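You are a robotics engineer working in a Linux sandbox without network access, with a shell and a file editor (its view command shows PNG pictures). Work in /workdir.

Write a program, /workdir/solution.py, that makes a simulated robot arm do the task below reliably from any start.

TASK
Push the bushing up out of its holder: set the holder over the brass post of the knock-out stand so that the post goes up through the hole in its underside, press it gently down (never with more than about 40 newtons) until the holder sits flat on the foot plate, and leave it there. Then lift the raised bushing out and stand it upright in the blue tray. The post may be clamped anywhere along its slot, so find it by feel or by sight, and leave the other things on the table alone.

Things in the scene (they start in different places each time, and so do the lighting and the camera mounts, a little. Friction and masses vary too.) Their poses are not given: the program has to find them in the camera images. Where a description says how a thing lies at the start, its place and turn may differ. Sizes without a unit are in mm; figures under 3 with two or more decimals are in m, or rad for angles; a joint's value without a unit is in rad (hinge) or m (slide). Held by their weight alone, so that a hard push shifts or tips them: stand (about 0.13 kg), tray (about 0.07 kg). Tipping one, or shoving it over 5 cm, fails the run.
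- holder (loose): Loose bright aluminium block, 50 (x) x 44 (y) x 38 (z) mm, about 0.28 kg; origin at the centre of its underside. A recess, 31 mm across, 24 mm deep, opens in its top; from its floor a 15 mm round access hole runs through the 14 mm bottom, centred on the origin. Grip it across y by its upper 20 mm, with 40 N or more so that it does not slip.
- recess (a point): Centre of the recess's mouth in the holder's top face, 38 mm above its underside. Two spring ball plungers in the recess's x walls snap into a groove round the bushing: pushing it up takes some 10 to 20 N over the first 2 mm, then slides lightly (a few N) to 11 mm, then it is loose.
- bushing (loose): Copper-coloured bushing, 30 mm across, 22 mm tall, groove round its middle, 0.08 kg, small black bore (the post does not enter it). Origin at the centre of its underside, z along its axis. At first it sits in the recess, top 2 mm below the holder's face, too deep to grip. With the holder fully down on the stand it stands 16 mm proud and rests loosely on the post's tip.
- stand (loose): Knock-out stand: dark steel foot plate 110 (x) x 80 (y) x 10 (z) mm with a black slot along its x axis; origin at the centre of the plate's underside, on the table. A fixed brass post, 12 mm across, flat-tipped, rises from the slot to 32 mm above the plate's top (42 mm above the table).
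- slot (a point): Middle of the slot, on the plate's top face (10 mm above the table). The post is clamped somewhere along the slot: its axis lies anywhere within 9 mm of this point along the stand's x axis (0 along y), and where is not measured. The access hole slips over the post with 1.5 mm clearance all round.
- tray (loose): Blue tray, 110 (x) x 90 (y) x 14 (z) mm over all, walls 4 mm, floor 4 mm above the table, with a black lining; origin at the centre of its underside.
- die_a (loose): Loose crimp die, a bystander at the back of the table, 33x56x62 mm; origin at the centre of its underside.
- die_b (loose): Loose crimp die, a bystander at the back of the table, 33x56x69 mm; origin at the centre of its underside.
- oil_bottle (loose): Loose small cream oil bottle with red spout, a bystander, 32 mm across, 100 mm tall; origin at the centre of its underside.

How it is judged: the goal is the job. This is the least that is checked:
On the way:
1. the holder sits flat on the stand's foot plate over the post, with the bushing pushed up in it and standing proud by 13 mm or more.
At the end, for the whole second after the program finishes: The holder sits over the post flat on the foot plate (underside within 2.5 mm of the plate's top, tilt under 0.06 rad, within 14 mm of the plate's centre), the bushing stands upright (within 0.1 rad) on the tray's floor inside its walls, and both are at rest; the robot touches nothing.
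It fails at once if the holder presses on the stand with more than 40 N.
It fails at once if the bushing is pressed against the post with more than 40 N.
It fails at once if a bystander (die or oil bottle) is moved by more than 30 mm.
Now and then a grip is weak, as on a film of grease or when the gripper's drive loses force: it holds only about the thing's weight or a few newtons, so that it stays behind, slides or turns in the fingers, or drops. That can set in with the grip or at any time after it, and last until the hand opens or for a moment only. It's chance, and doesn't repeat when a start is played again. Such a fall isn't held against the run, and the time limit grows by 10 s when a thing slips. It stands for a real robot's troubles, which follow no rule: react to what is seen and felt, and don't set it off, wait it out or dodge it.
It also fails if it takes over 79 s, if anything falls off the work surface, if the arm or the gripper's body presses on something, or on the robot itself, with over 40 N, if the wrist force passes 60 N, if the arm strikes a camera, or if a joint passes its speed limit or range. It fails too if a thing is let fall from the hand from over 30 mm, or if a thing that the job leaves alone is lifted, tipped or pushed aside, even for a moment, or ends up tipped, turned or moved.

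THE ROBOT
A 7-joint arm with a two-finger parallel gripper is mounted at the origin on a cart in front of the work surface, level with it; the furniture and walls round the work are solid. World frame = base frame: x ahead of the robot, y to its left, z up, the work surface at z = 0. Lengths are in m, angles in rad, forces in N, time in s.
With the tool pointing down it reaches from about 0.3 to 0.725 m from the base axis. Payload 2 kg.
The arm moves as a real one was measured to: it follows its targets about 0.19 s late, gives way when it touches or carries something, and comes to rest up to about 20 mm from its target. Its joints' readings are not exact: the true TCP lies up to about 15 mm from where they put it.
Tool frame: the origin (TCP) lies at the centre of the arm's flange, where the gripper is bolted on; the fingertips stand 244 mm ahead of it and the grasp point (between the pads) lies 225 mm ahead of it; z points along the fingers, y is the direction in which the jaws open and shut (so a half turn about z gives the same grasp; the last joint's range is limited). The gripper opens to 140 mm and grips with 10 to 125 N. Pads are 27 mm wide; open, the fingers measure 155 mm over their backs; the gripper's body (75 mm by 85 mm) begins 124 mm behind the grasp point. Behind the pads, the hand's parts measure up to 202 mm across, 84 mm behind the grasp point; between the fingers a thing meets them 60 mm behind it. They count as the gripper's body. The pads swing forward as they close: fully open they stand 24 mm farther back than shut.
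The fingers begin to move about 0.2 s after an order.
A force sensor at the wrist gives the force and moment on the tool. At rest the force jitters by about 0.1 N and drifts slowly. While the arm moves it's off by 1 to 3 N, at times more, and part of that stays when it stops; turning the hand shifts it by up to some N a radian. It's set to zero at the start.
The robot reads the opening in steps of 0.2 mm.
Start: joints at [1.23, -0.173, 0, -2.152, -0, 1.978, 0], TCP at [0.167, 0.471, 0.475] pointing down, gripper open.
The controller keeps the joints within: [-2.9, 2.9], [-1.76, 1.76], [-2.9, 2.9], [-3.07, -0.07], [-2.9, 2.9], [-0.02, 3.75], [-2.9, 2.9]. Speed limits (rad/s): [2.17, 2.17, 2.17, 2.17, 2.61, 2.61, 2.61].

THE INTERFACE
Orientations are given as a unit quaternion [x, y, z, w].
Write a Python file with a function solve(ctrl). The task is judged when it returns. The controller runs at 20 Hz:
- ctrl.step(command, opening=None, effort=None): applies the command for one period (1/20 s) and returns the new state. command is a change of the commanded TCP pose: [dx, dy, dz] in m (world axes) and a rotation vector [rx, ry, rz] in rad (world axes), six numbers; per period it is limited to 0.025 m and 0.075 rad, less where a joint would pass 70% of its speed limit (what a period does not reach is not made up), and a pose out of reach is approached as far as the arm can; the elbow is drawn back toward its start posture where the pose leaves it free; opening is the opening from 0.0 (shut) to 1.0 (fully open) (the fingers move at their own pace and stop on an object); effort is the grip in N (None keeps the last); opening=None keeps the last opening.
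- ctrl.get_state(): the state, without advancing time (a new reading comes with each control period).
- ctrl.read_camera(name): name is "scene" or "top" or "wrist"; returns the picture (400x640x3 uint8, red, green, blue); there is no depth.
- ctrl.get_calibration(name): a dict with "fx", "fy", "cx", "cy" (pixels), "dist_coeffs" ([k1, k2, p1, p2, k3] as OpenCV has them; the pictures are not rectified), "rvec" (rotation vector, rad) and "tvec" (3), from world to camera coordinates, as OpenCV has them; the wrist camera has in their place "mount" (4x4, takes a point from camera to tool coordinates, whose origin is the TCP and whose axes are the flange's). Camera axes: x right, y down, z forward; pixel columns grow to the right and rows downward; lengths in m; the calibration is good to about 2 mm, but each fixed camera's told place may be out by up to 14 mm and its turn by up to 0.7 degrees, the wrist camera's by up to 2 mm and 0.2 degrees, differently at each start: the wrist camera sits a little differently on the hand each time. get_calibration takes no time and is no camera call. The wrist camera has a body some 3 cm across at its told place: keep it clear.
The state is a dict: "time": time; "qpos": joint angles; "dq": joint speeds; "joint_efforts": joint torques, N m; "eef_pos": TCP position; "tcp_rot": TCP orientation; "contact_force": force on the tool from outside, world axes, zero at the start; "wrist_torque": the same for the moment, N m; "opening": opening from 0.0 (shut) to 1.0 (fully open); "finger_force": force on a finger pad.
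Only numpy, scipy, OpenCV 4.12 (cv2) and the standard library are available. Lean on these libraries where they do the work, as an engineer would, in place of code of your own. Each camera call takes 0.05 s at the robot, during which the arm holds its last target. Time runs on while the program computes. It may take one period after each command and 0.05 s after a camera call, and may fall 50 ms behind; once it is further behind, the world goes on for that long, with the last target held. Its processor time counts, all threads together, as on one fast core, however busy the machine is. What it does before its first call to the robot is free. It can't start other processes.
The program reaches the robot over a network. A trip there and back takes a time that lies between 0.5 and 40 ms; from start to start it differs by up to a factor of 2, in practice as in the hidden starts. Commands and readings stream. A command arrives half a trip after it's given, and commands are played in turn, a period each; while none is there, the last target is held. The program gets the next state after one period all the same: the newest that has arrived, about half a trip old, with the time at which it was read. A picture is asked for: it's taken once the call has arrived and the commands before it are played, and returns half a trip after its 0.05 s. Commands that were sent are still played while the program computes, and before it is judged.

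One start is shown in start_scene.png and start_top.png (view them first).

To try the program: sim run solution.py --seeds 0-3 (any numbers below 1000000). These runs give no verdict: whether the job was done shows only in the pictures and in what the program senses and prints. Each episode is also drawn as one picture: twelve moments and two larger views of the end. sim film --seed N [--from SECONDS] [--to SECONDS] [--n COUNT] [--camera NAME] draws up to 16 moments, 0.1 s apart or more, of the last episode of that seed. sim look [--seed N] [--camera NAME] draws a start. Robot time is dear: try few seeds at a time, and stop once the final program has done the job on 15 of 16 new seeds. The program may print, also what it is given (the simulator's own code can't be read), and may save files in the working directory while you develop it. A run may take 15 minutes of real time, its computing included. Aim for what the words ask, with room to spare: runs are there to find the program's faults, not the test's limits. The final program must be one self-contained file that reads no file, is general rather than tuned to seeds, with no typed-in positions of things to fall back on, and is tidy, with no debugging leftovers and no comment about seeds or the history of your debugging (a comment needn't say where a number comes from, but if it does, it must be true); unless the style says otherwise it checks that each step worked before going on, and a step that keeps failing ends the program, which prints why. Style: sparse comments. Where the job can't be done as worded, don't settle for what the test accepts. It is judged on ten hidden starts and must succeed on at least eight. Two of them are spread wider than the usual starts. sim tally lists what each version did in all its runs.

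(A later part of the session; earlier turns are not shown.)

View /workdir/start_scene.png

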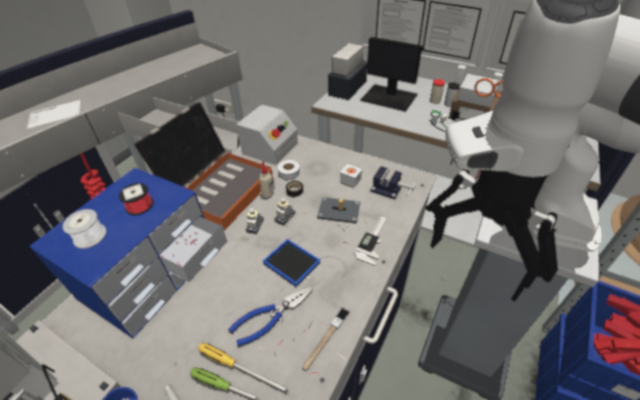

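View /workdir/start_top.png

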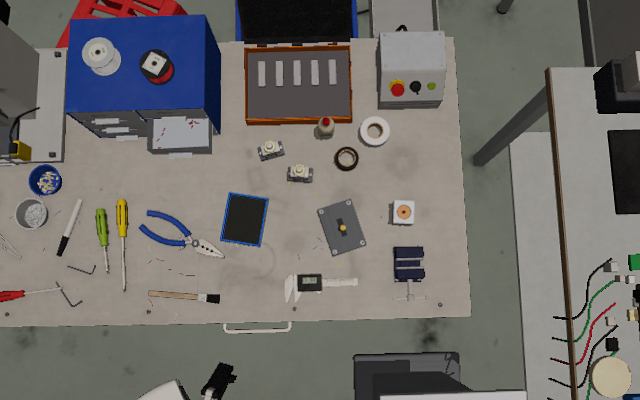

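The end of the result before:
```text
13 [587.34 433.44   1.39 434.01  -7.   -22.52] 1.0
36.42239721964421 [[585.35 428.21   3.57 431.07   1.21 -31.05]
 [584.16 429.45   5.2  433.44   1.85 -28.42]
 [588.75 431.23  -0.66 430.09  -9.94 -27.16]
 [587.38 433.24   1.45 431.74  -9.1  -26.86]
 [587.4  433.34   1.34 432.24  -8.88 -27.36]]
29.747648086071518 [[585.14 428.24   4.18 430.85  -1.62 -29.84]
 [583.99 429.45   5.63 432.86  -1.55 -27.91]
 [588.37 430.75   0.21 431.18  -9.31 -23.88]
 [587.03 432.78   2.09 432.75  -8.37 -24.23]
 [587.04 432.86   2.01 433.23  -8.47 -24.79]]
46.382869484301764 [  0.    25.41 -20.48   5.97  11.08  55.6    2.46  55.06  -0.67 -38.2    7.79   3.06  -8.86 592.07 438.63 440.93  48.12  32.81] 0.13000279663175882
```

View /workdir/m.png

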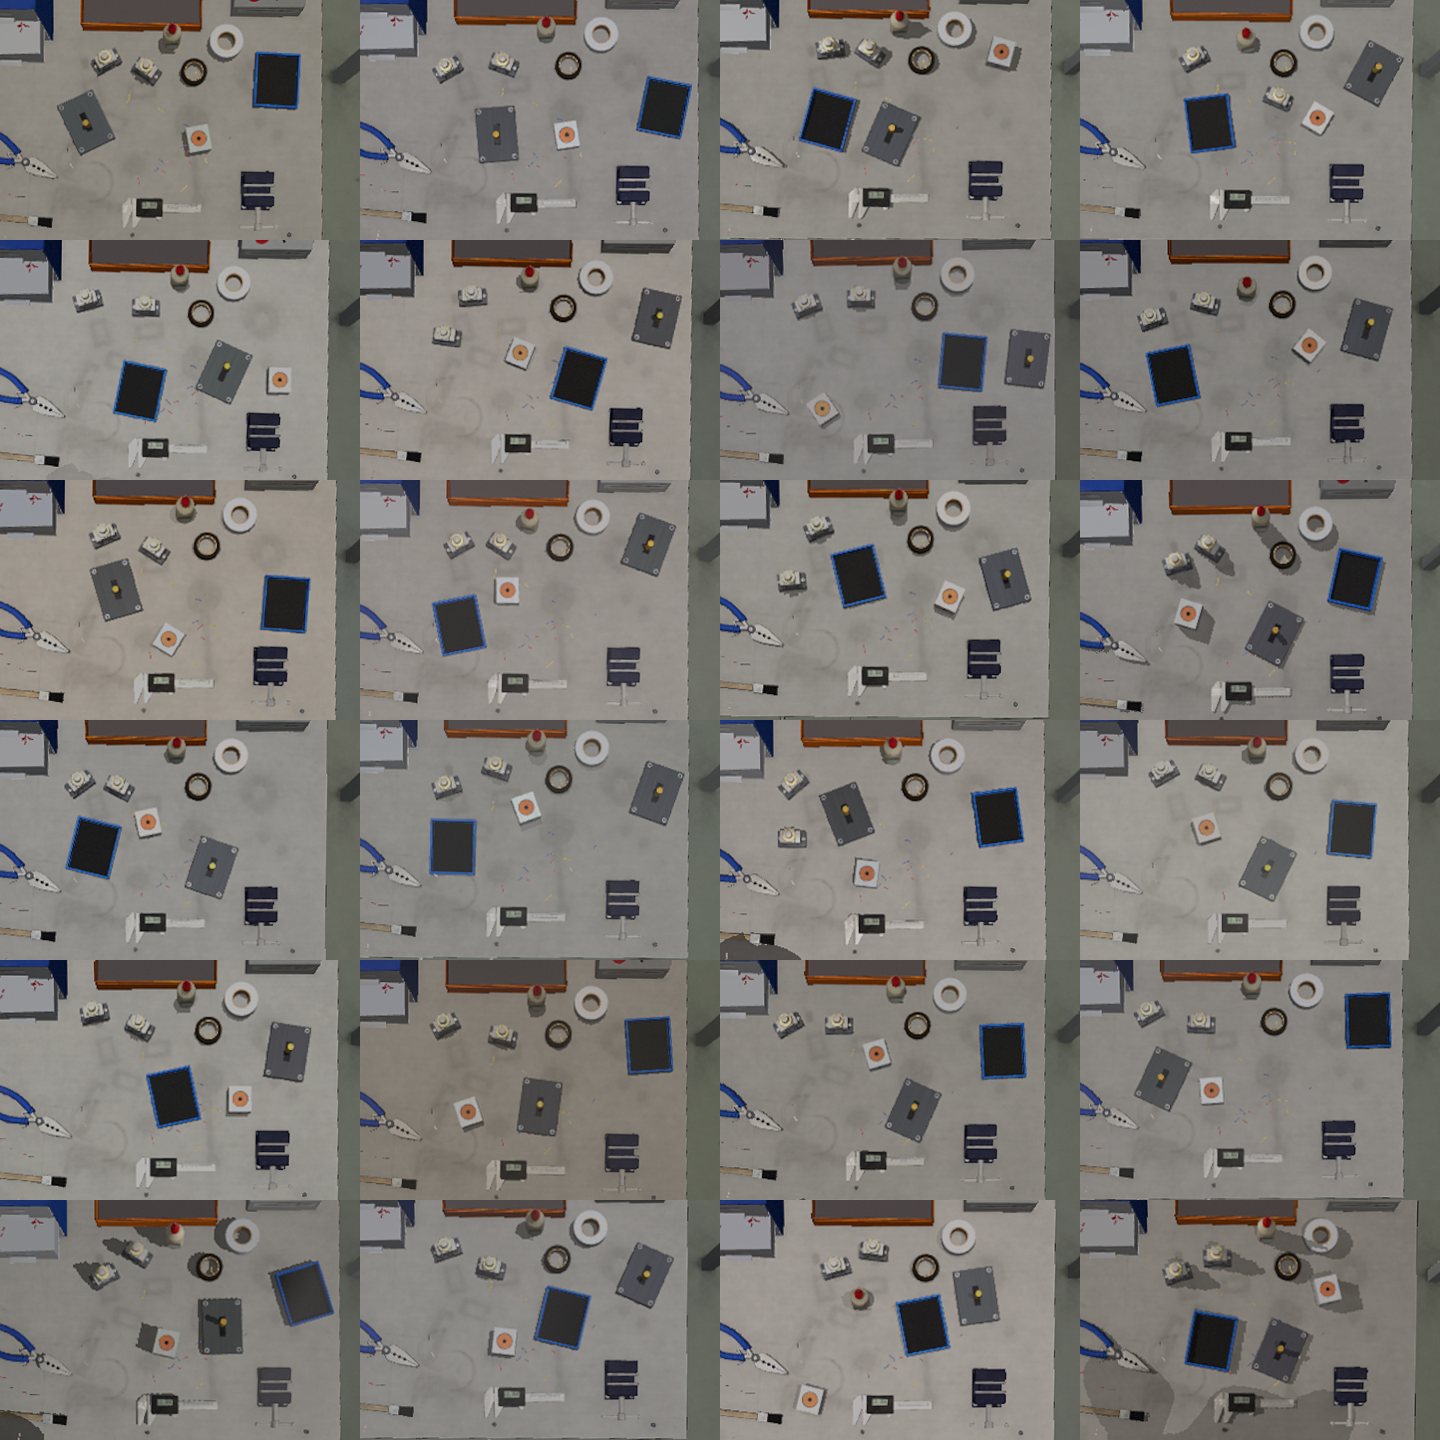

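```bash
cd /workdir; cat > solution.py <<'E'
"""Press a bushing out of its holder on the knock-out stand and put it in the tray.

Poses are 4x4 matrices in the frame that the arm reports. That frame is a little
off, so each thing is measured with the wrist camera just before it is touched.
"""
from collections import deque, namedtuple
from functools import lru_cache

import cv2
import numpy as np
from scipy.ndimage import gaussian_filter1d, map_coordinates
from scipy.optimize import least_squares
from scipy.spatial.transform import Rotation

DT = 0.05
STROKE, FINGER_REACH = 0.140, 0.243

HOLDER_X, HOLDER_Y, HOLDER_H = 0.050, 0.044, 0.038
BUSHING_R, BUSHING_H, BORE_R, SUNK, PROUD = 0.015, 0.022, 0.0035, 0.002, 0.016
PLATE_X, PLATE_Y, PLATE_H = 0.110, 0.080, 0.010
POST_R, POST_TOP, POST_TRAVEL, HOLE_DEPTH = 0.006, 0.042, 0.009, 0.014
SCREWS = np.array([[x, y, PLATE_H + 0.0003] for x in (-0.048, 0.048) for y in (-0.0328, 0.0328)])
SCREW_R, SOCKET_R = 0.0048, 0.0018
TRAY_X, TRAY_Y, TRAY_H, TRAY_WALL, TRAY_FLOOR = 0.110, 0.090, 0.014, 0.004, 0.004

TRAVEL_Z = 0.130
HOLDER_BITE, BUSHING_BITE = 0.018, 0.011
HOLDER_GRIP, BUSHING_GRIP = 80.0, 40.0
PRESS_LIMIT, SEAT_FORCE = 28.0, 10.0
ATTEMPTS = 4

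LUMA, WARMTH = 0, 1
Z = np.array([0.0, 0.0, 1.0])
inv = np.linalg.inv
norm = np.linalg.norm


class Failure(Exception):
    """The job cannot go on."""


class Setback(Exception):
    """A step did not work and can be tried again."""


# ---------------------------------------------------------------- geometry

def pose(position=(0, 0, 0), yaw=0.0, up=Z):
    lean = Rotation.from_rotvec(np.cross(Z, up))
    T = np.eye(4)
    T[:3, :3] = (lean * Rotation.from_euler("z", yaw)).as_matrix()
    T[:3, 3] = position
    return T


def shift(x=0.0, y=0.0, z=0.0):
    T = np.eye(4)
    T[:3, 3] = x, y, z
    return T


def nudged(T, twist):
    """T moved and turned about its own origin, in world axes."""
    out = T.copy()
    out[:3, :3] = cv2.Rodrigues(np.array(twist[3:6], float))[0] @ T[:3, :3]
    out[:3, 3] += twist[:3]
    return out


def twist_between(A, B):
    return np.r_[B[:3, 3] - A[:3, 3], Rotation.from_matrix(B[:3, :3] @ A[:3, :3].T).as_rotvec()]


def apply(T, points):
    return points @ T[:3, :3].T + T[:3, 3]


def yaw_of(T):
    return np.arctan2(T[1, 0], T[0, 0])


def azimuth(position):
    return np.arctan2(position[1], position[0])


def facing_out(T):
    """T or its half turn, whichever has x pointing away from the robot."""
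    return T if T[:2, 0] @ T[:2, 3] >= 0 else T @ pose(yaw=np.pi)


def at_height(T, z):
    return shift(z=z - T[2, 3]) @ T


# ------------------------------------------------------------------ vision

# Points on a thing's edges. The channel's value falls along `normal`; `slide` is
# the direction in which a point moves with the thing's one movable part.
Edges = namedtuple("Edges", "point normal tangent channel slide")
Fit = namedtuple("Fit", "pose slide quality")
Stand = namedtuple("Stand", "pose post_x")


def edges(point, normal, channel, slide=(0, 0, 0), tangent=None):
    normal = np.broadcast_to(normal, point.shape)
    tangent = np.cross(Z, normal) if tangent is None else np.broadcast_to(tangent, point.shape)
    return Edges(point, normal, tangent, np.full(len(point), channel), np.broadcast_to(slide, point.shape))


def join(*parts):
    return Edges(*map(np.concatenate, zip(*parts)))


def subset(model, keep):
    return Edges(*(field[keep] for field in model))


def circle(centre, radius, count, channel, sign=1, slide=(0, 0, 0)):
    angle = np.arange(count) * 2 * np.pi / count
    out = np.c_[np.cos(angle), np.sin(angle), np.zeros(count)]
    return edges(centre + radius * out, sign * out, channel, slide)


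def rectangle(size_x, size_y, z, sign=1):
    t = np.linspace(-0.44, 0.44, 20)[:, None]
    size = np.array([size_x, size_y, 0])
    sides = np.array([[1.0, 0, 0], [-1, 0, 0], [0, 1, 0], [0, -1, 0]])
    return join(*(edges(size * (n / 2 + t * np.cross(Z, n)) + z * Z, sign * n, LUMA) for n in sides))


def screw_edges(screws):
    return join(*(circle(s, SCREW_R, 24, LUMA) for s in screws),
                *(circle(s, SOCKET_R, 12, LUMA, -1) for s in screws))


def post_edges(eye):
    foot = circle(PLATE_H * Z, POST_R, 32, WARMTH, slide=(1, 0, 0))
    tip = circle(POST_TOP * Z, POST_R, 32, WARMTH, slide=(1, 0, 0))
    return join(tip, subset(foot, foot.normal @ eye > 0.3 * norm(eye[:2])))


def plate_edges(eye):
    rim = rectangle(PLATE_X, PLATE_Y, PLATE_H, -1)
    return subset(rim, np.sum(rim.normal * (eye - rim.point), axis=1) > 0)


def bushing_edges(top):
    return join(circle(top * Z, BUSHING_R, 48, WARMTH, slide=Z), circle(top * Z, BORE_R, 16, WARMTH, -1, Z))


def holder_edges():
    return rectangle(HOLDER_X, HOLDER_Y, HOLDER_H)


@lru_cache
def undistortion(fx, fy, cx, cy, distortion, size):
    K = np.array([[fx, 0, cx], [0, fy, cy], [0, 0, 1]])
    return K, cv2.initUndistortRectifyMap(K, np.array(distortion), None, K, size, cv2.CV_32FC1)


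class Plan:
    """A picture redrawn on a level plane: columns along x, rows along y."""

    def __init__(self, view, centre, half, pixel):
        self.pixel = pixel
        self.origin = np.asarray(centre) - [half, half, 0]
        plane = np.array([[pixel, 0, self.origin[0]], [0, pixel, self.origin[1]], [0, 0, self.origin[2]], [0, 0, 1]])
        size = int(2 * half / pixel) + 1
        self.rgb = cv2.warpPerspective(view.rgb, view.matrix @ plane, (size, size),
                                       flags=cv2.INTER_LINEAR | cv2.WARP_INVERSE_MAP)
        self.hue, self.saturation, self.value = cv2.split(cv2.cvtColor(self.rgb, cv2.COLOR_RGB2HSV))

    def colour(self, hue_from, hue_to, saturation):
        hue_ok = (self.hue - hue_from) % 360 < hue_to - hue_from
        return (hue_ok & (self.saturation > saturation) & (self.value > 35)).astype(np.float32)

    def grid(self, half):
        n = int(half / self.pixel) + 1
        return np.meshgrid(*[np.arange(-n, n + 1) * self.pixel] * 2)

    def ring_mean(self, layer, inner, outer):
        radius = np.hypot(*self.grid(outer))
        kernel = np.float32((radius >= inner) & (radius <= outer))
        return cv2.filter2D(layer, -1, kernel / kernel.sum())

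    def peak(self, score, near=None, within=None):
        if near is not None:
            rows, cols = np.indices(score.shape)
            col, row = (near[:2] - self.origin[:2]) / self.pixel
            score = np.where(np.hypot(cols - col, rows - row) * self.pixel < within, score, -1)
        _, best, _, (col, row) = cv2.minMaxLoc(score)
        return self.origin + np.array([col, row, 0]) * self.pixel, best


class View:
    """An undistorted, white-balanced picture and the pose it was taken from."""

    def __init__(self, image, calibration, camera):
        c = calibration
        K, maps = undistortion(c["fx"], c["fy"], c["cx"], c["cy"], tuple(c["dist_coeffs"]), image.shape[1::-1])
        rgb = np.float32(cv2.remap(image, *maps, cv2.INTER_CUBIC))
        sample = rgb[::8, ::8].reshape(-1, 3)
        grey = np.median(sample[sample.sum(1) >= np.median(sample.sum(1))], axis=0)
        self.rgb = rgb * np.float32(170 / grey)
        self.channels = np.stack([self.rgb.mean(2), self.rgb[..., 0] - self.rgb[..., 2]])
        self.matrix = K @ inv(camera)[:3]
        self.eye = camera[:3, 3]

    def project(self, points):
        p = points @ self.matrix[:, :3].T + self.matrix[:, 3]
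        return p[:, :2] / p[:, 2:]

    def eye_in(self, T):
        return apply(inv(T), self.eye)

    def along_ray(self, point, z):
        return self.eye + (point - self.eye) * (z - self.eye[2]) / (point[2] - self.eye[2])

    def slopes(self, model, T, slide, span):
        """Each edge point's pixel, its normal, and the contrast along that normal."""
        points = model.point + slide * model.slide
        pixel = self.project(apply(T, points))
        along = self.project(apply(T, points + 1e-4 * model.tangent)) - pixel
        normal = along[:, ::-1] * [1, -1] / norm(along, axis=1)[:, None]
        out = self.project(apply(T, points + 1e-4 * model.normal)) - pixel
        normal *= np.sign(np.sum(normal * out, axis=1))[:, None]
        offsets = np.arange(-span - 1.5, span + 1.6, 0.25)
        u, v = np.moveaxis(pixel[:, None] + offsets[:, None] * normal[:, None], 2, 0)
        layer = np.broadcast_to(model.channel[:, None], u.shape)
        profile = map_coordinates(self.channels, [layer, v, u], order=1, mode="nearest")
        return pixel, normal, -4 * gaussian_filter1d(profile, 2, order=1, axis=1)[:, 6:-6]

    def contrast(self, model, T, slide=0.0):
        return np.clip(self.slopes(model, T, slide, 1)[2].max(1), 0, 12).mean()

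    def fit(self, model, T, free, slide=0.0, spans=(3, 2, 1.5)):
        """Fit a model to the picture's edges. `free` picks from x, y, z, (r)oll, (p)itch, (h)eading, (s)lide."""
        basis = np.diag([1e-3] * 3 + [1e-2] * 3 + [1e-3])[:, ["xyzrphs".index(k) for k in free]]
        for span in spans:
            pixel, normal, slope = self.slopes(model, T, slide, span)
            k = slope.argmax(1)
            seen = np.flatnonzero((k > 0) & (k < slope.shape[1] - 1) & (slope.max(1) > 4))
            if len(seen) < 20:
                return Fit(T, slide, 0.0)
            a, b, c = (slope[seen, k[seen] + i] for i in (-1, 0, 1))
            offset = 0.25 * (k[seen] + 0.5 * (a - c) / (a - 2 * b + c - 1e-9)) - span
            part = subset(model, seen)

            def residual(x):
                d = basis @ x
                moved = self.project(apply(nudged(T, d), part.point + (slide + d[6]) * part.slide))
                return np.sum((moved - pixel[seen]) * normal[seen], axis=1) - offset

            result = least_squares(residual, np.zeros(len(free)), loss="cauchy", f_scale=span / 4,
                                   ftol=1e-4, max_nfev=20)
            d = basis @ result.x
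            T, slide = nudged(T, d), slide + d[6]
        return Fit(T, slide, np.sum(np.abs(result.fun) < 0.6) / len(model.point))


def spot_bushing(view, near, within, pixel=0.001):
    """Centre of the copper disc on the level of `near`, or None."""
    plan = Plan(view, near, within + 0.03, pixel)
    copper = plan.colour(8, 28, 0.3)
    score = plan.ring_mean(copper, 0.005, 0.014) - 1.5 * plan.ring_mean(copper, 0.020, 0.028)
    score -= 0.2 * plan.ring_mean(copper, 0, 0.002)
    centre, best = plan.peak(cv2.GaussianBlur(score, (0, 0), 0.001 / pixel), near, within)
    return centre if best > 0.4 else None


def spot_post(view, near, within):
    plan = Plan(view, near, within, 0.002)
    brass = plan.ring_mean(plan.colour(26, 52, 0.35), 0, 0.005)
    plate = plan.ring_mean(np.float32((plan.value < 135) & (plan.value > 25) & (plan.saturation < 0.35)), 0.014, 0.032)
    centre, best = plan.peak(np.minimum(brass, 0.7) * plate ** 3)
    return centre if best > 0.2 else None


def spot_tray(view, near, within, yaws):
    plan = Plan(view, near, within + 0.08, 0.002)
    blue = plan.colour(200, 245, 0.45)
    x, y = plan.grid(0.085)
    found = []
    for yaw in yaws:
        c, s = np.cos(yaw), np.sin(yaw)
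        gap = np.maximum(abs(c * x + s * y) - TRAY_X / 2, abs(c * y - s * x) - TRAY_Y / 2) + TRAY_WALL / 2
        rim, beside = np.exp(-(gap / 0.003) ** 2), (abs(gap) > 0.007) & (abs(gap) < 0.014)
        score = cv2.filter2D(blue, -1, np.float32(rim / rim.sum() - beside / beside.sum()))
        found.append((*plan.peak(score), yaw))
    centre, best, yaw = max(found, key=lambda f: f[1])
    return pose(centre - TRAY_H * Z, yaw) if best > 0.2 else None


def screw_map(view, near, half):
    plan = Plan(view, near, half, 0.001)
    radius = np.hypot(*plan.grid(0.0055))
    ring = cv2.GaussianBlur(np.float32((radius > SOCKET_R) & (radius < SCREW_R)), (0, 0), 0.8)
    luma = np.log(plan.rgb.mean(2) + 20)
    return plan, np.pad(cv2.matchTemplate(luma, ring, cv2.TM_CCOEFF_NORMED), len(ring) // 2)


def match_screws(view, plan, score, T, screws, within):
    """The screws that show, and the stand's pose moved onto them."""
    peaks = [plan.peak(score, view.along_ray(p, plan.origin[2]), within) for p in apply(T, screws)]
    shown = np.array([best > 0.45 for _, best in peaks])
    if shown.sum() < 2:
        raise Setback("the stand's corner screws do not show")
    pixels = view.project(np.array([p for p, _ in peaks])[shown])

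    def moved(x):
        return nudged(T, np.r_[x[:3], 0, 0, x[3]])

    result = least_squares(lambda x: (view.project(apply(moved(x), screws[shown])) - pixels).ravel(), np.zeros(4))
    return screws[shown], moved(result.x)


def measure_stand(view, near):
    plan, score = screw_map(view, np.r_[near[:2], PLATE_H], 0.12)
    spread = cv2.GaussianBlur(cv2.dilate(score, np.ones((5, 5))), (0, 0), 1)
    found = []
    for yaw in np.radians(np.arange(0, 180, 3)):
        offsets = np.rint(apply(pose(yaw=yaw), SCREWS)[:, :2] / plan.pixel).astype(int)
        found.append((*plan.peak(sum(np.roll(spread, -o, (1, 0)) for o in offsets)), yaw))
    centre, _, yaw = max(found, key=lambda f: f[1])
    screws, T = match_screws(view, plan, score, facing_out(pose(centre - PLATE_H * Z, yaw)), SCREWS, 0.006)
    plate = join(screw_edges(screws), plate_edges(view.eye_in(T)))
    T = view.fit(plate, T, "xyzrph").pose
    post = post_edges(view.eye_in(T))
    post_x = max(np.linspace(-POST_TRAVEL, POST_TRAVEL, 19), key=lambda x: view.contrast(post, T, x))
    fit = view.fit(join(plate, post), T, "xyzrphs", post_x)
    post_quality = view.fit(post, fit.pose, "s", fit.slide, (1.5,)).quality
    if len(screws) < 3 or min(fit.quality, post_quality) < 0.5 or fit.pose[2, 2] < 0.997:
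        raise Setback("the stand and its post do not show clearly")
    return Stand(fit.pose, fit.slide)


def track_stand(view, stand):
    """Update the stand's pose from the two screws that a held holder leaves in sight."""
    plan, score = screw_map(view, apply(stand.pose, PLATE_H * Z), 0.09)
    screws, T = match_screws(view, plan, score, stand.pose, SCREWS[:2], 0.015)
    fit = view.fit(screw_edges(screws), T, "xyzh", spans=(2, 1.5))
    if fit.quality < 0.5 or abs(fit.pose[2, 3] - stand.pose[2, 3]) > 0.012:
        raise Setback("lost sight of the stand")
    return Stand(fit.pose, stand.post_x)


def measure_bushing(view, near, within, up):
    """Pose of the bushing whose top face is about `near`, or None."""
    top = spot_bushing(view, near, within)
    if top is None:
        return None
    model = bushing_edges(BUSHING_H)
    starts = [pose(view.along_ray(top, top[2] + dz), up=up) @ shift(z=-BUSHING_H) for dz in (0, -0.02, 0.02)]
    for start in starts:
        bore = view.fit(subset(model, slice(48, None)), start, "xy", spans=(4, 2))
        fit = view.fit(model, bore.pose, "xyz", spans=(5, 3, 2, 1.5))
        if fit.quality > 0.6:
            return fit.pose
    return None


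def measure_holder(view, bushing, rises):
    """Fit the holder round a measured bushing; the slide is how far the bushing stands proud."""
    rim = holder_edges()
    starts = [(bushing @ pose((0, 0, BUSHING_H - rise - HOLDER_H), yaw), rise)
              for rise in rises for yaw in np.radians(np.arange(0, 180, 3))]
    T, rise = max(starts, key=lambda s: view.contrast(rim, s[0]))
    model = join(rim, bushing_edges(HOLDER_H))
    fit = view.fit(model, facing_out(T), "xyzh" if rise < 0 else "xyzhs", rise)
    return fit._replace(quality=view.fit(rim, fit.pose, "h", spans=(1.5,)).quality)


# --------------------------------------------------------------------- arm

FINGERTIPS = shift(z=FINGER_REACH) @ np.diag([1.0, -1, -1, 1])


class Arm:
    """Steers one frame fixed to the hand (z up): the fingertips or a held thing.

    The joints are soft and sticky, so the remaining error is fed back.
    """

    def __init__(self, ctrl):
        self.ctrl = ctrl
        self.state = ctrl.get_state()
        self.calibration = ctrl.get_calibration("wrist")
        self.frame = FINGERTIPS
        self.command = self.tcp
        self.goal = self.expected = self.pose
        self.in_transit = deque([self.goal] * 2, maxlen=2)
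        self.bias = np.zeros(6)
        self.forces = deque([self.state["contact_force"]], maxlen=3)
        self.jaws = (None, None)
        self.held_width = None

    @property
    def tcp(self):
        T = shift(*self.state["eef_pos"])
        T[:3, :3] = Rotation.from_quat(self.state["tcp_rot"]).as_matrix()
        return T

    @property
    def pose(self):
        return self.tcp @ self.frame

    @property
    def width(self):
        return self.state["opening"] * STROKE

    @property
    def force(self):
        return np.mean(self.forces, axis=0)

    def steer(self, frame):
        change = inv(self.frame) @ frame
        self.frame, self.goal, self.expected = frame, self.goal @ change, self.expected @ change
        self.in_transit = deque((T @ change for T in self.in_transit), maxlen=2)

    def step(self, goal=None, feedback=(1, 1, 1)):
        self.goal = self.goal if goal is None else goal
        lag = twist_between(self.expected, self.in_transit[0])
        self.expected = nudged(self.expected, 0.4 * lag)
        self.in_transit.append(self.goal)
        pace = norm(twist_between(self.expected, self.goal) * [1, 1, 1, 0.2, 0.2, 0.2])
        calm = 1 / (1 + (pace / 0.012) ** 4)
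        error = twist_between(self.pose, self.expected) * np.r_[feedback, 1, 1, 1]
        error = calm * np.clip(error, -np.repeat([0.004, 0.02], 3), np.repeat([0.004, 0.02], 3))
        self.bias += DT * (np.repeat([3.5, 2.0], 3) * error - 2 * (1 - calm) * self.bias)
        self.bias = np.clip(self.bias, -np.repeat([0.025, 0.07], 3), np.repeat([0.025, 0.07], 3))
        target = nudged(self.goal, self.bias + 0.5 * error) @ inv(self.frame)
        delta = twist_between(self.command, target)
        delta /= max(1, norm(delta[:3]) / 0.024, norm(delta[3:]) / 0.07)
        self.command = nudged(self.command, delta)
        self.state = self.ctrl.step(delta, *self.jaws)
        self.forces.append(self.state["contact_force"])
        if self.held_width and self.width < self.held_width - 0.008:
            self.held_width = None
            raise Setback("it slipped out of the fingers")

    def wait(self, seconds):
        for _ in range(round(seconds / DT)):
            self.step()

    def move(self, goal, speed=0.25, guard=None):
        start, way = self.goal, twist_between(self.goal, goal)
        distance = norm(way[:3])
        seconds = max(0.3, 1.5 * distance / speed, 2.0 * np.sqrt(distance), 1.5 * norm(way[3:]) / 1.1)
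        rest = self.force[2]
        for t in np.linspace(0, 1, int(seconds / DT) + 2)[1:]:
            self.step(nudged(start, way * (1 - np.cos(np.pi * t)) / 2))
            if guard and abs(self.force[2] - rest) > guard:
                self.relax()
                raise Setback("met something on the way")

    def settle(self, tolerance, timeout=2.0):
        good = 0
        for _ in range(round(timeout / DT)):
            self.step()
            error = twist_between(self.pose, self.goal)
            good = good + 1 if norm(error[:2]) < tolerance and abs(error[2]) < 0.001 + tolerance else 0
            if good == 3:
                break

    def relax(self, press=0.0):
        """Bring the goal back to the height that the hand has reached."""
        self.goal = self.expected = at_height(self.goal, self.pose[2, 3] - press)
        self.in_transit.extend([self.goal] * 2)

    def set_jaws(self, width, effort=None):
        self.jaws = (width / STROKE, effort)

    def grip(self, width, effort):
        self.set_jaws(0, effort)
        self.await_jaws()
        if abs(self.width - width) > 0.004:
            raise Setback(f"the fingers shut to {self.width * 1000:.0f} mm, not {width * 1000:.0f} mm")
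        self.held_width = self.width

    def release(self, width):
        self.held_width = None
        self.set_jaws(width)
        self.await_jaws()
        self.steer(FINGERTIPS)

    def await_jaws(self):
        widths = []
        while len(widths) < 8 or (np.ptp(widths[-3:]) > 0.0005 and len(widths) < 40):
            self.step(feedback=(0, 0, 0))
            widths.append(self.width)

    def look(self):
        image = self.ctrl.read_camera("wrist")
        self.state = self.ctrl.get_state()
        return View(image, self.calibration, self.tcp @ self.calibration["mount"])

    def overview(self):
        c = self.ctrl.get_calibration("top")
        world_to_camera = nudged(np.eye(4), np.r_[c["tvec"], c["rvec"]])
        return View(self.ctrl.read_camera("top"), c, inv(world_to_camera))


# --------------------------------------------------------------------- job

class Job:
    def __init__(self, ctrl):
        self.arm = Arm(ctrl)
        self.home = self.arm.pose

    def run(self):
        self.survey()
        self.inspect_stand()
        self.pick_holder()
        self.set_on_post()
        self.press()
        self.move_bushing()

    def up_at(self, position):
        """True vertical as the arm reports it; the error turns with the arm's base."""
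        turn = azimuth(position) - azimuth(self.stand.pose[:3, 3])
        return pose(yaw=turn)[:3, :3] @ self.stand.pose[:3, 2]

    def level(self, position, yaw):
        return pose(position, yaw, self.up_at(position))

    def survey(self):
        view = self.arm.overview()
        self.bushing_top = spot_bushing(view, np.array([0.4, 0.15, HOLDER_H]), 0.45, 0.002)
        self.post = spot_post(view, np.array([0.4, 0.15, POST_TOP]), 0.45)
        self.tray = spot_tray(view, np.array([0.4, 0.15, TRAY_H]), 0.4, np.radians(np.arange(0, 180, 6)))
        print(self.bushing_top, self.post, self.tray[:3, 3])

    def inspect_stand(self):
        arm = self.arm
        arm.move(pose(np.r_[self.post[:2], TRAVEL_Z], azimuth(self.post)), 0.4)
        arm.wait(0.5)
        self.stand = measure_stand(arm.look(), self.post)
        offset = (apply(self.stand.pose, np.array([self.stand.post_x, 0, POST_TOP])) - self.post) * [1, 1, 0]
        self.bushing_top = self.bushing_top + offset
        self.tray = shift(*offset) @ self.tray
        print("stand", self.stand.pose[:3, 2:].T, self.stand.post_x, offset)

    def pick_holder(self):
        arm = self.arm
        arm.move(self.level(np.r_[self.bushing_top[:2], TRAVEL_Z], azimuth(self.bushing_top)), 0.4)
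        arm.wait(0.4)
        view = arm.look()
        bushing = measure_bushing(view, self.bushing_top, 0.06, self.up_at(self.bushing_top))
        fit = measure_holder(view, bushing, [-SUNK])
        print("holder", fit.pose[:3, 3], yaw_of(fit.pose), fit.quality)
        arm.set_jaws(0.064)
        arm.move(at_height(fit.pose, TRAVEL_Z))
        arm.move(fit.pose @ shift(z=HOLDER_H + 0.012))
        arm.settle(0.002)
        model = join(holder_edges(), bushing_edges(HOLDER_H))
        fit = arm.look().fit(model, fit.pose, "xyzh", -SUNK, (5, 3, 2, 1.5))
        print("holder", fit.pose[:3, 3], yaw_of(fit.pose), fit.quality)
        arm.move(fit.pose @ shift(z=HOLDER_H - HOLDER_BITE), 0.06, guard=10)
        arm.settle(0.001)
        arm.grip(HOLDER_Y, HOLDER_GRIP)
        held = inv(arm.pose) @ fit.pose
        arm.steer(arm.frame @ pose(held[:3, 3] * [1, 0, 1], up=held[:3, 2] * [1, 0, 1]))
        print("grip", arm.width, held[:3, 2:].T)
        arm.move(at_height(arm.goal, 0.12))

    def sight_held(self, view):
        arm = self.arm
        model = join(holder_edges(), bushing_edges(HOLDER_H))
        fit = view.fit(model, arm.pose, "xyzh", -SUNK, (5, 3, 2, 1.5))
        free = view.fit(model, fit.pose, "xyzrph", -SUNK)
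        print("held", twist_between(arm.pose, fit.pose) * 1000, fit.quality, twist_between(fit.pose, free.pose) * 1000, free.quality)
        arm.steer(inv(arm.tcp) @ fit.pose)

    def over_post(self, z):
        return self.stand.pose @ shift(self.stand.post_x, 0, z)

    def set_on_post(self):
        arm = self.arm
        arm.move(at_height(self.over_post(POST_TOP), 0.12))
        for gap in (0.02, 0.006):
            arm.move(self.over_post(POST_TOP + gap))
            arm.settle(0.001)
            view = arm.look()
            self.sight_held(view)
            old = self.stand
            self.stand = track_stand(view, self.stand)
            print("stand", twist_between(old.pose, self.stand.pose) * 1000)
        arm.move(self.over_post(POST_TOP + 0.003))
        arm.settle(0.0004, 3)

    def press(self):
        arm = self.arm
        rest = arm.force
        z = POST_TOP + 0.003
        for i in range(200):
            z -= 0.015 * DT
            f = arm.force - rest
            p = apply(inv(self.over_post(0)), arm.pose[:3, 3])
            arm.step(self.over_post(z), (1, 1, 1 if p[2] > POST_TOP - 0.01 and f[2] < 2 else 0))
            print("%.2f" % arm.state["time"], round(z * 1000, 1), p * 1000, arm.state["contact_force"] - rest, arm.pose[:3, 2] * 1000)
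            if f[2] > PRESS_LIMIT or (p[2] < PLATE_H + 0.004 and f[2] > SEAT_FORCE) or (p[2] > POST_TOP - 0.005 and f[2] > 6):
                break
        arm.look()
        arm.relax(0.002)
        arm.wait(0.5)
        print(arm.force - rest)
        arm.release(0.062)

    def move_bushing(self):
        arm = self.arm
        arm.move(self.over_post(PLATE_H + HOLDER_H + PROUD + 0.01))
        arm.settle(0.002)
        view = arm.look()
        bushing = measure_bushing(view, self.over_post(POST_TOP + BUSHING_H)[:3, 3], 0.03, self.stand.pose[:3, 2])
        fit = measure_holder(view, bushing, [-SUNK, 0.007, PROUD])
        print("bushing", apply(inv(self.over_post(0)), bushing[:3, 3]) * 1000, apply(inv(self.over_post(0)), fit.pose[:3, 3]) * 1000, fit[1:])
        bushing = self.level(bushing[:3, 3], yaw_of(arm.goal))
        arm.move(bushing @ shift(z=BUSHING_H - BUSHING_BITE), 0.06, guard=10)
        arm.settle(0.001)
        arm.grip(2 * BUSHING_R, BUSHING_GRIP)
        arm.steer(inv(arm.tcp) @ bushing)
        arm.move(arm.goal @ shift(z=0.015), 0.03)
        arm.move(at_height(arm.goal, 0.12))
        arm.look()
        arm.move(self.level(np.r_[self.tray[:2, 3], 0.12], yaw_of(facing_out(self.tray))))
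        arm.wait(0.3)
        tray = spot_tray(arm.look(), self.tray[:3, 3] + TRAY_H * Z, 0.04, yaw_of(self.tray) + np.radians([-6, -3, 0, 3, 6]))
        print("tray", tray[:3, 3] - self.tray[:3, 3])
        goal = self.level(tray[:3, 3] + 0.025 * Z, yaw_of(arm.goal))
        arm.move(goal)
        arm.wait(0.3)
        rest = arm.force
        for i in range(100):
            arm.step(arm.goal @ shift(z=-0.02 * DT))
            if arm.force[2] - rest[2] > 3:
                break
        print("placed", arm.pose[:3, 3])
        arm.relax()
        arm.release(0.05)
        arm.move(at_height(arm.goal, 0.1))
        arm.wait(0.3)
        print(measure_bushing(arm.look(), tray[:3, 3] + 0.026 * Z, 0.05, Z))


def solve(ctrl):
    Job(ctrl).run()
E
cat > dev.py <<'E'
import numpy as np, pickle, traceback, time
np.set_printoptions(suppress=True,precision=4,linewidth=200)
ns={'__name__':'sol'}
exec(compile(open('/workdir/solution.py').read(),'solution.py','exec'),ns)
class Rec:
    def __init__(s,c): s.c=c;s.log=[];s.shots=[]
    def step(s,d,o=None,e=None):
        st=s.c.step(d,o,e);s.log.append((st,np.array(d),o));return st
    def get_state(s): return s.c.get_state()
    def get_calibration(s,n): return s.c.get_calibration(n)
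    def read_camera(s,n):
        im=s.c.read_camera(n);s.shots.append((n,im,s.c.get_state()));return im
def solve(ctrl):
    r=Rec(ctrl)
    try: ns['solve'](r)
    except Exception: print(traceback.format_exc())
    cal={n:ctrl.get_calibration(n) for n in ('top','wrist')}
    name='d/run_%d.pkl'%int(cal['top']['fx']*1e3)
    print(name)
    pickle.dump((cal,r.log,r.shots),open(name,'wb'))
E
cat > t_top.py <<'E'
import pickle,glob,time,numpy as np,cv2
from solution import *
np.set_printoptions(suppress=True,precision=3,linewidth=200)
for f in sorted(glob.glob('d/top_*'),key=lambda f:int(f.split('_')[1].split('.')[0])):
    c,im=pickle.load(open(f,'rb'));t=time.process_time()
    view=View(im,c,inv(nudged(np.eye(4), np.r_[c["tvec"], c["rvec"]])))
    a=spot_bushing(view, np.array([0.4, 0.15, HOLDER_H]), 0.45, 0.002);b=spot_post(view, np.array([0.4, 0.15, POST_TOP]), 0.45)
    T=spot_tray(view, np.array([0.4, 0.15, TRAY_H]), 0.4, np.radians(np.arange(0, 180, 6)))
    print(f[6:8],a,b,None if T is None else (T[:3,3],round(yaw_of(T),2)),round(time.process_time()-t,2))
E
python3 t_top.py
```

```text
0. [0.522 0.224 0.038] [0.548 0.442 0.042] (array([0.642, 0.066, 0.   ]), np.float64(3.04)) 0.62
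1. [0.53  0.208 0.038] [0.526 0.344 0.042] (array([0.586, 0.012, 0.   ]), np.float64(2.93)) 0.62
2. [0.692 0.06  0.038] [0.538 0.274 0.042] (array([0.562, 0.406, 0.   ]), np.float64(2.83)) 0.61
3. [0.562 0.148 0.038] [0.658 0.028 0.042] (array([0.554, 0.362, 0.   ]), np.float64(0.1)) 0.5
4. [0.518 0.064 0.038] [0.548 0.168 0.042] (array([0.5  , 0.342, 0.   ]), np.float64(2.93)) 0.63
5. None [0.64  0.032 0.042] (array([0.524, 0.182, 0.   ]), np.float64(2.83)) 0.54
6. None [0.558 0.004 0.042] (array([0.558, 0.136, 0.   ]), np.float64(3.04)) 0.54
7. [0.588 0.164 0.038] [0.63  0.042 0.042] (array([0.53 , 0.436, 0.   ]), np.float64(0.21)) 0.54
8. [0.48  0.284 0.038] [0.574 0.386 0.042] (array([0.554, 0.048, 0.   ]), np.float64(3.04)) 0.54
9. [0.578 0.324 0.038] [0.664 0.042 0.042] (array([0.51 , 0.424, 0.   ]), np.float64(0.21)) 0.56
10 [0.564 0.162 0.038] [0.604 0.048 0.042] (array([0.61 , 0.344, 0.   ]), np.float64(0.21)) 0.62
11 [0.53  0.402 0.038] [0.494 0.228 0.042] (array([0.604, 0.07 , 0.   ]), np.float64(2.93)) 0.58
12 [0.592 0.324 0.038] [0.502 0.2   0.042] (array([0.546, 0.434, 0.   ]), np.float64(2.93)) 0.53
13 [0.622 0.288 0.038] [0.652 0.024 0.042] (array([0.548, 0.436, 0.   ]), np.float64(0.0)) 0.53
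14 [0.492 0.326 0.038] [0.614 0.364 0.042] (array([0.608, 0.064, 0.   ]), np.float64(0.1)) 0.54
15 [0.582 0.366 0.038] None (array([0.584, 0.076, 0.   ]), np.float64(3.04)) 0.64
16 [0.52  0.142 0.038] [0.616 0.048 0.042] (array([0.528, 0.274, 0.   ]), np.float64(0.21)) 0.77
17 [0.494 0.404 0.038] [0.508 0.258 0.042] (array([0.632, 0.042, 0.   ]), np.float64(0.1)) 0.78
18 [0.61  0.308 0.038] [0.5   0.23  0.042] (array([0.62 , 0.054, 0.   ]), np.float64(0.0)) 0.59
19 [0.538 0.356 0.038] [0.56  0.452 0.042] (array([0.68 , 0.044, 0.   ]), np.float64(0.0)) 0.56
20 [0.514 0.288 0.038] [0.552 0.172 0.042] (array([0.614, 0.01 , 0.   ]), np.float64(0.31)) 0.58
21 [0.516 0.332 0.038] [0.644 0.05  0.042] (array([0.566, 0.214, 0.   ]), np.float64(2.93)) 0.53
22 [0.4   0.438 0.038] [0.604 0.11  0.042] (array([0.552, 0.214, 0.   ]), np.float64(0.21)) 0.58
23 [0.62  0.128 0.038] [0.496 0.218 0.042] (array([0.52 , 0.358, 0.   ]), np.float64(2.93)) 0.58
```

```bash
cd /workdir; cat > t_top2.py <<'E'
import pickle,glob,time,numpy as np,cv2
from solution import *
np.set_printoptions(suppress=True,precision=2,linewidth=200)
fs=sorted(glob.glob('d/top_*'),key=lambda f:int(f.split('_')[1].split('.')[0]))
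tl=[]
for i,f in enumerate(fs):
    c,im=pickle.load(open(f,'rb'))
    view=View(im,c,inv(nudged(np.eye(4), np.r_[c["tvec"], c["rvec"]])))
    a=spot_bushing(view, np.array([0.4, 0.15, HOLDER_H]), 0.45, 0.002);b=spot_post(view, np.array([0.4, 0.15, POST_TOP]), 0.45)
    if i==5:a=np.array([.574,.30,.038])
    if i==6:a=np.array([.464,.416,.038])
    if i==15:b=np.array([.504,.246,.042])
    pa=Plan(view,a,.04,.002);pb=Plan(view,b,.04,.002)
    h=lambda p,r,c:np.array([p.hue[r,c],p.saturation[r,c],p.value[r,c]])
    print(i,h(pa,20,24),h(pa,20,16),h(pa,20,29),h(pb,20,20),h(pb,20,29))
    tl.append(cv2.resize(np.hstack([pa.rgb,pb.rgb]).clip(0,255)[...,::-1],None,fx=4,fy=4,interpolation=0))
cv2.imwrite('m.png',np.vstack([np.hstack(tl[i:i+4]) for i in range(0,24,4)]))
E
python3 t_top2.py
```

View /workdir/m.png

```text
0 [ 22.84   0.58 208.05] [ 22.65   0.57 210.28] [201.     0.07 205.68] [ 37.78   0.67 110.  ] [218.18   0.15 109.26]
1 [ 22.13   0.54 223.24] [ 21.81   0.53 226.65] [209.06   0.07 241.72] [ 42.64   0.64 176.92] [262.18   0.05  78.98]
2 [ 20.86   0.57 183.96] [ 21.54   0.57 184.36] [221.     0.05 188.96] [ 43.49   0.62 189.34] [217.23   0.15 105.7 ]
3 [ 21.8    0.55 209.13] [ 21.81   0.55 212.86] [214.99   0.06 220.95] [ 44.22   0.6  174.07] [214.65   0.11 101.36]
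4 [ 26.54   0.51 204.72] [ 27.7    0.52 200.24] [234.16   0.03 194.81] [ 51.11   0.58 205.18] [196.88   0.12 100.23]
5 [ 28.91   0.53 198.56] [ 32.06   0.5  201.66] [216.92   0.06 212.23] [33.66  0.82 47.21] [240.22   0.08  67.73]
6 [ 33.03   0.43 207.25] [ 32.34   0.43 203.48] [247.22   0.01 207.35] [ 50.37   0.54 208.98] [243.1    0.05  66.52]
7 [ 22.75   0.59 198.77] [ 22.77   0.59 198.25] [236.32   0.02 220.21] [ 51.6    0.58 224.  ] [221.11   0.12  94.36]
8 [ 27.26   0.49 199.46] [ 28.74   0.49 198.89] [212.97   0.11 202.07] [ 50.25   0.62 149.47] [219.31   0.09  68.95]
9 [ 20.88   0.5  207.22] [ 21.64   0.5  211.82] [221.55   0.07 228.13] [ 44.25   0.6  206.42] [259.1    0.1   42.06]
10 [ 26.78   0.54 215.5 ] [ 27.02   0.54 214.65] [241.26   0.02 197.24] [ 46.15   0.58 190.7 ] [227.56   0.12 103.14]
11 [ 21.02   0.55 209.8 ] [ 20.96   0.55 209.01] [202.84   0.06 203.94] [ 42.05   0.63 161.81] [228.03   0.13  93.82]
12 [ 21.96   0.57 210.88] [ 22.42   0.57 218.4 ] [210.33   0.03 197.55] [ 55.63   0.5  172.8 ] [230.4    0.09  83.22]
13 [ 19.72   0.53 216.7 ] [ 20.38   0.53 222.63] [202.43   0.08 228.  ] [ 44.85   0.56 222.32] [225.96   0.09  92.16]
14 [ 20.95   0.56 190.96] [ 21.28   0.56 192.87] [209.22   0.08 212.2 ] [ 42.04   0.62 151.42] [208.31   0.08  85.36]
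15 [ 24.3    0.47 195.89] [ 25.77   0.46 195.92] [224.38   0.04 190.54] [ 60.03   0.47 197.5 ] [219.95   0.08 116.54]
16 [ 25.25   0.53 209.31] [ 24.71   0.52 208.24] [217.27   0.03 196.04] [43.55  0.69 86.79] [230.54   0.1   88.49]
17 [ 22.68   0.53 206.82] [ 21.9    0.52 203.24] [210.72   0.09 225.28] [ 47.56   0.53 208.16] [222.35   0.1  104.48]
18 [ 20.82   0.55 193.31] [ 20.61   0.55 201.64] [213.86   0.08 228.34] [ 42.26   0.63 157.02] [219.71   0.14  96.68]
19 [ 19.29   0.52 201.31] [ 19.62   0.52 204.95] [212.25   0.06 231.23] [ 41.76   0.53 154.32] [219.95   0.06  91.67]
20 [ 20.03   0.58 210.15] [ 19.38   0.57 212.21] [198.5    0.04 204.09] [ 39.75   0.57 191.9 ] [197.31   0.08  91.94]
21 [ 20.6    0.5  219.47] [ 20.79   0.5  221.16] [224.26   0.04 194.26] [ 45.53   0.6  206.95] [239.1    0.09  58.04]
22 [ 27.03   0.53 201.12] [ 28.45   0.52 202.27] [207.25   0.09 193.71] [ 49.35   0.63 122.74] [260.82   0.04  46.15]
23 [ 20.9    0.58 214.05] [ 21.72   0.57 210.88] [220.06   0.09 235.11] [ 41.78   0.63 144.81] [234.8    0.1   35.91]
[ WARN:0@2.074] global loadsave.cpp:1063 imwrite_ Unsupported depth image for selected encoder is fallbacked to CV_8U.
```

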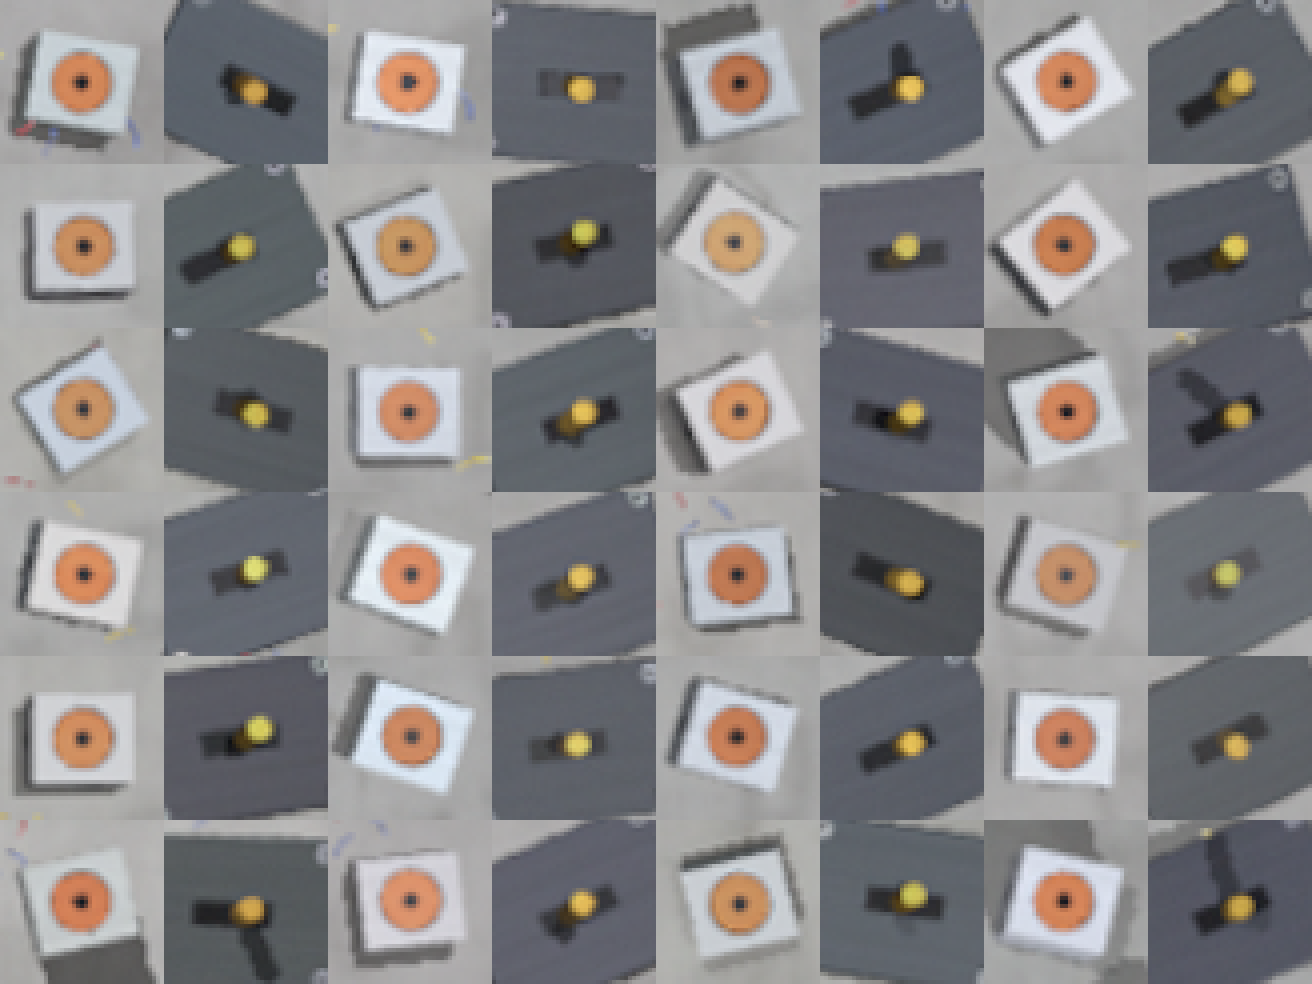

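```bash
cd /workdir; python3 - <<'E'
s=open('solution.py').read()
s=s.replace("plan.colour(8, 28, 0.3)","plan.colour(5, 46, 0.27)").replace("plan.colour(26, 52, 0.35)","plan.colour(22, 80, 0.3)").replace("plan.value < 135","plan.value < 145").replace("plan.colour(200, 245, 0.45)","plan.colour(190, 255, 0.4)")
open('solution.py','w').write(s)
E
cat > t_top3.py <<'E'
import pickle,glob,time,numpy as np,cv2
import solution
from solution import *
op=Plan.peak;rec=[]
def pk(self,score,near=None,within=None):
    p,b=op(self,score,near,within);s=score.copy();c=((p-self.origin)/self.pixel).astype(int);cv2.circle(s,(int(c[0]),int(c[1])),35,-1,-1)
    rec.append((b,p,*op(self,s,near,within)[::-1]));return p,b
Plan.peak=pk
np.set_printoptions(suppress=True,precision=2,linewidth=200)
for f in sorted(glob.glob('d/top_*'),key=lambda f:int(f.split('_')[1].split('.')[0])):
    c,im=pickle.load(open(f,'rb'));rec.clear()
    view=View(im,c,inv(nudged(np.eye(4), np.r_[c["tvec"], c["rvec"]])))
    a=spot_bushing(view, np.array([0.4, 0.15, HOLDER_H]), 0.45, 0.002);b=spot_post(view, np.array([0.4, 0.15, POST_TOP]), 0.45)
    T=spot_tray(view, np.array([0.4, 0.15, TRAY_H]), 0.4, np.radians(np.arange(0, 180, 6)))
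    print(f[6:8],*['%.2f %s %.2f %s |'%(r[0],r[1][:2],r[2],r[3][:2]) for r in (rec[0],rec[1],max(rec[2:],key=lambda r:r[0]))],round(max(r[2] for r in rec[2:]),2))
E
python3 t_top3.py; sim run dev.py --seeds 1
```

```text
0. 0.91 [0.52 0.22] 0.35 [0.72 0.17] | 0.70 [0.55 0.44] 0.15 [ 0.83 -0.22] | 0.78 [0.64 0.07] 0.24 [ 0.64 -0.02] | 0.28
1. 0.94 [0.53 0.21] 0.32 [0.73 0.14] | 0.70 [0.53 0.34] 0.17 [ 0.8  -0.26] | 0.85 [0.59 0.01] 0.25 [ 0.57 -0.07] | 0.28
2. 0.85 [0.69 0.06] 0.35 [0.77 0.22] | 0.70 [0.54 0.27] 0.24 [0.77 0.23] | 0.82 [0.56 0.41] 0.23 [0.59 0.49] | 0.25
3. 0.88 [0.56 0.15] 0.35 [0.66 0.04] | 0.70 [0.66 0.03] 0.17 [ 0.79 -0.25] | 0.82 [0.56 0.36] 0.24 [0.56 0.28] | 0.28
4. 0.86 [0.52 0.06] 0.30 [0.74 0.22] | 0.70 [0.54 0.17] 0.24 [ 0.83 -0.24] | 0.71 [0.5  0.34] 0.24 [0.52 0.42] | 0.28
5. 0.89 [0.57 0.3 ] 0.33 [0.73 0.15] | 0.70 [0.64 0.02] 0.13 [ 0.83 -0.24] | 0.72 [0.52 0.18] 0.24 [0.55 0.26] | 0.26
6. 0.94 [0.46 0.41] 0.36 [0.75 0.22] | 0.70 [0.56 0.  ] 0.17 [ 0.85 -0.25] | 0.75 [0.56 0.14] 0.22 [0.55 0.05] | 0.28
7. 0.88 [0.59 0.16] 0.33 [0.74 0.15] | 0.70 [0.63 0.04] 0.12 [ 0.82 -0.24] | 0.81 [0.53 0.44] 0.24 [0.55 0.35] | 0.28
8. 0.90 [0.48 0.28] 0.34 [0.73 0.14] | 0.70 [0.57 0.38] 0.13 [0.76 0.23] | 0.81 [0.55 0.05] 0.24 [ 0.55 -0.04] | 0.28
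9. 0.85 [0.58 0.32] 0.36 [0.67 0.05] | 0.70 [0.66 0.04] 0.14 [ 0.75 -0.24] | 0.74 [0.51 0.42] 0.23 [0.49 0.51] | 0.28
10 0.87 [0.56 0.16] 0.35 [0.75 0.15] | 0.70 [0.6  0.05] 0.40 [0.84 0.02] | 0.77 [0.61 0.34] 0.23 [0.59 0.43] | 0.25
11 0.86 [0.53 0.4 ] 0.36 [0.71 0.15] | 0.70 [0.5  0.23] 0.63 [0.81 0.02] | 0.86 [0.6  0.07] 0.26 [ 0.59 -0.01] | 0.28
12 0.87 [0.59 0.32] 0.31 [0.73 0.16] | 0.70 [0.5  0.19] 0.28 [0.82 0.03] | 0.78 [0.55 0.43] 0.23 [0.57 0.52] | 0.26
13 0.92 [0.62 0.29] 0.34 [0.77 0.23] | 0.70 [0.65 0.02] 0.10 [0.77 0.28] | 0.79 [0.55 0.44] 0.28 [0.87 0.56] | 0.28
14 0.88 [0.49 0.33] 0.34 [0.61 0.38] | 0.70 [0.61 0.36] 0.14 [ 0.84 -0.23] | 0.84 [0.61 0.06] 0.25 [ 0.62 -0.02] | 0.28
15 0.93 [0.58 0.37] 0.35 [0.75 0.23] | 0.70 [0.5  0.24] 0.18 [ 0.85 -0.24] | 0.76 [0.58 0.08] 0.22 [0.86 0.56] | 0.29
16 0.87 [0.52 0.14] 0.34 [0.75 0.21] | 0.70 [0.62 0.04] 0.20 [0.81 0.01] | 0.82 [0.53 0.27] 0.24 [0.51 0.36] | 0.28
17 0.88 [0.5 0.4] 0.29 [0.74 0.24] | 0.70 [0.51 0.26] 0.16 [ 0.84 -0.24] | 0.78 [0.63 0.04] 0.24 [0.84 0.56] | 0.29
18 0.83 [0.61 0.31] 0.32 [0.73 0.16] | 0.70 [0.5  0.23] 0.15 [ 0.8  -0.23] | 0.75 [0.62 0.05] 0.28 [0.86 0.56] | 0.28
19 0.85 [0.54 0.36] 0.32 [0.76 0.24] | 0.70 [0.56 0.45] 0.13 [ 0.81 -0.22] | 0.79 [0.68 0.04] 0.28 [0.86 0.57] | 0.28
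20 0.88 [0.51 0.29] 0.36 [0.73 0.14] | 0.70 [0.55 0.17] 0.29 [0.75 0.31] | 0.78 [0.61 0.01] 0.23 [0.59 0.09] | 0.23
21 0.88 [0.52 0.33] 0.33 [0.65 0.06] | 0.70 [0.64 0.05] 0.52 [0.84 0.03] | 0.76 [0.57 0.21] 0.23 [0.59 0.3 ] | 0.23
22 0.87 [0.4  0.44] 0.28 [0.73 0.14] | 0.70 [0.61 0.1 ] 0.15 [ 0.8  -0.25] | 0.80 [0.55 0.21] 0.25 [0.57 0.13] | 0.28
23 0.86 [0.62 0.13] 0.34 [0.73 0.14] | 0.70 [0.5  0.22] 0.36 [0.68 0.19] | 0.82 [0.52 0.36] 0.25 [0.53 0.44] | 0.28
seed 1: ran (11.77 s, 0.69 s of it while the program computed)
  peaks (forces smoothed over 0.04 s; joint_speed as a share of its limit): {'wrist_N': 6.46, 'joint_speed': 0.39}
  printed:
    [0.522 0.224 0.038] [0.548 0.442 0.042] [0.642 0.066 0.   ]
    stand [[-0.0228  0.006   0.9997]
     [ 0.584   0.432   0.0059]] -0.00693650459257186 [ 0.0288 -0.0127  0.    ]
    holder [0.5427 0.2036 0.0104] 0.17103771089788808 0.85
    holder [0.5438 0.2025 0.0082] 0.17310027847760215 0.7569444444444444
    Traceback (most recent call last):
      File "/workdir/dev.py", line 15, in solve
        try: ns['solve'](r)
             ~~~~~~~~~~~^^^
      File "solution.py", line 646, in solve
        Job(ctrl).run()
        ~~~~~~~~~~~~~^^
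      File "solution.py", line 513, in run
        self.pick_holder()
        ~~~~~~~~~~~~~~~~^^
      File "solution.py", line 560, in pick_holder
        arm.grip(HOLDER_Y, HOLDER_GRIP)
        ~~~~~~~~^^^^^^^^^^^^^^^^^^^^^^^
      File "solution.py", line 477, in grip
        raise Setback(f"the fingers shut to {self.width * 1000:.0f} mm, not {width * 1000:.0f} mm")
    sol.Setback: the fingers shut to 40 mm, not 44 mm
    
    d/run_612007.pkl
seed 1 drawn, picture: /workdir/pics/film_27_1.png
1 run
```

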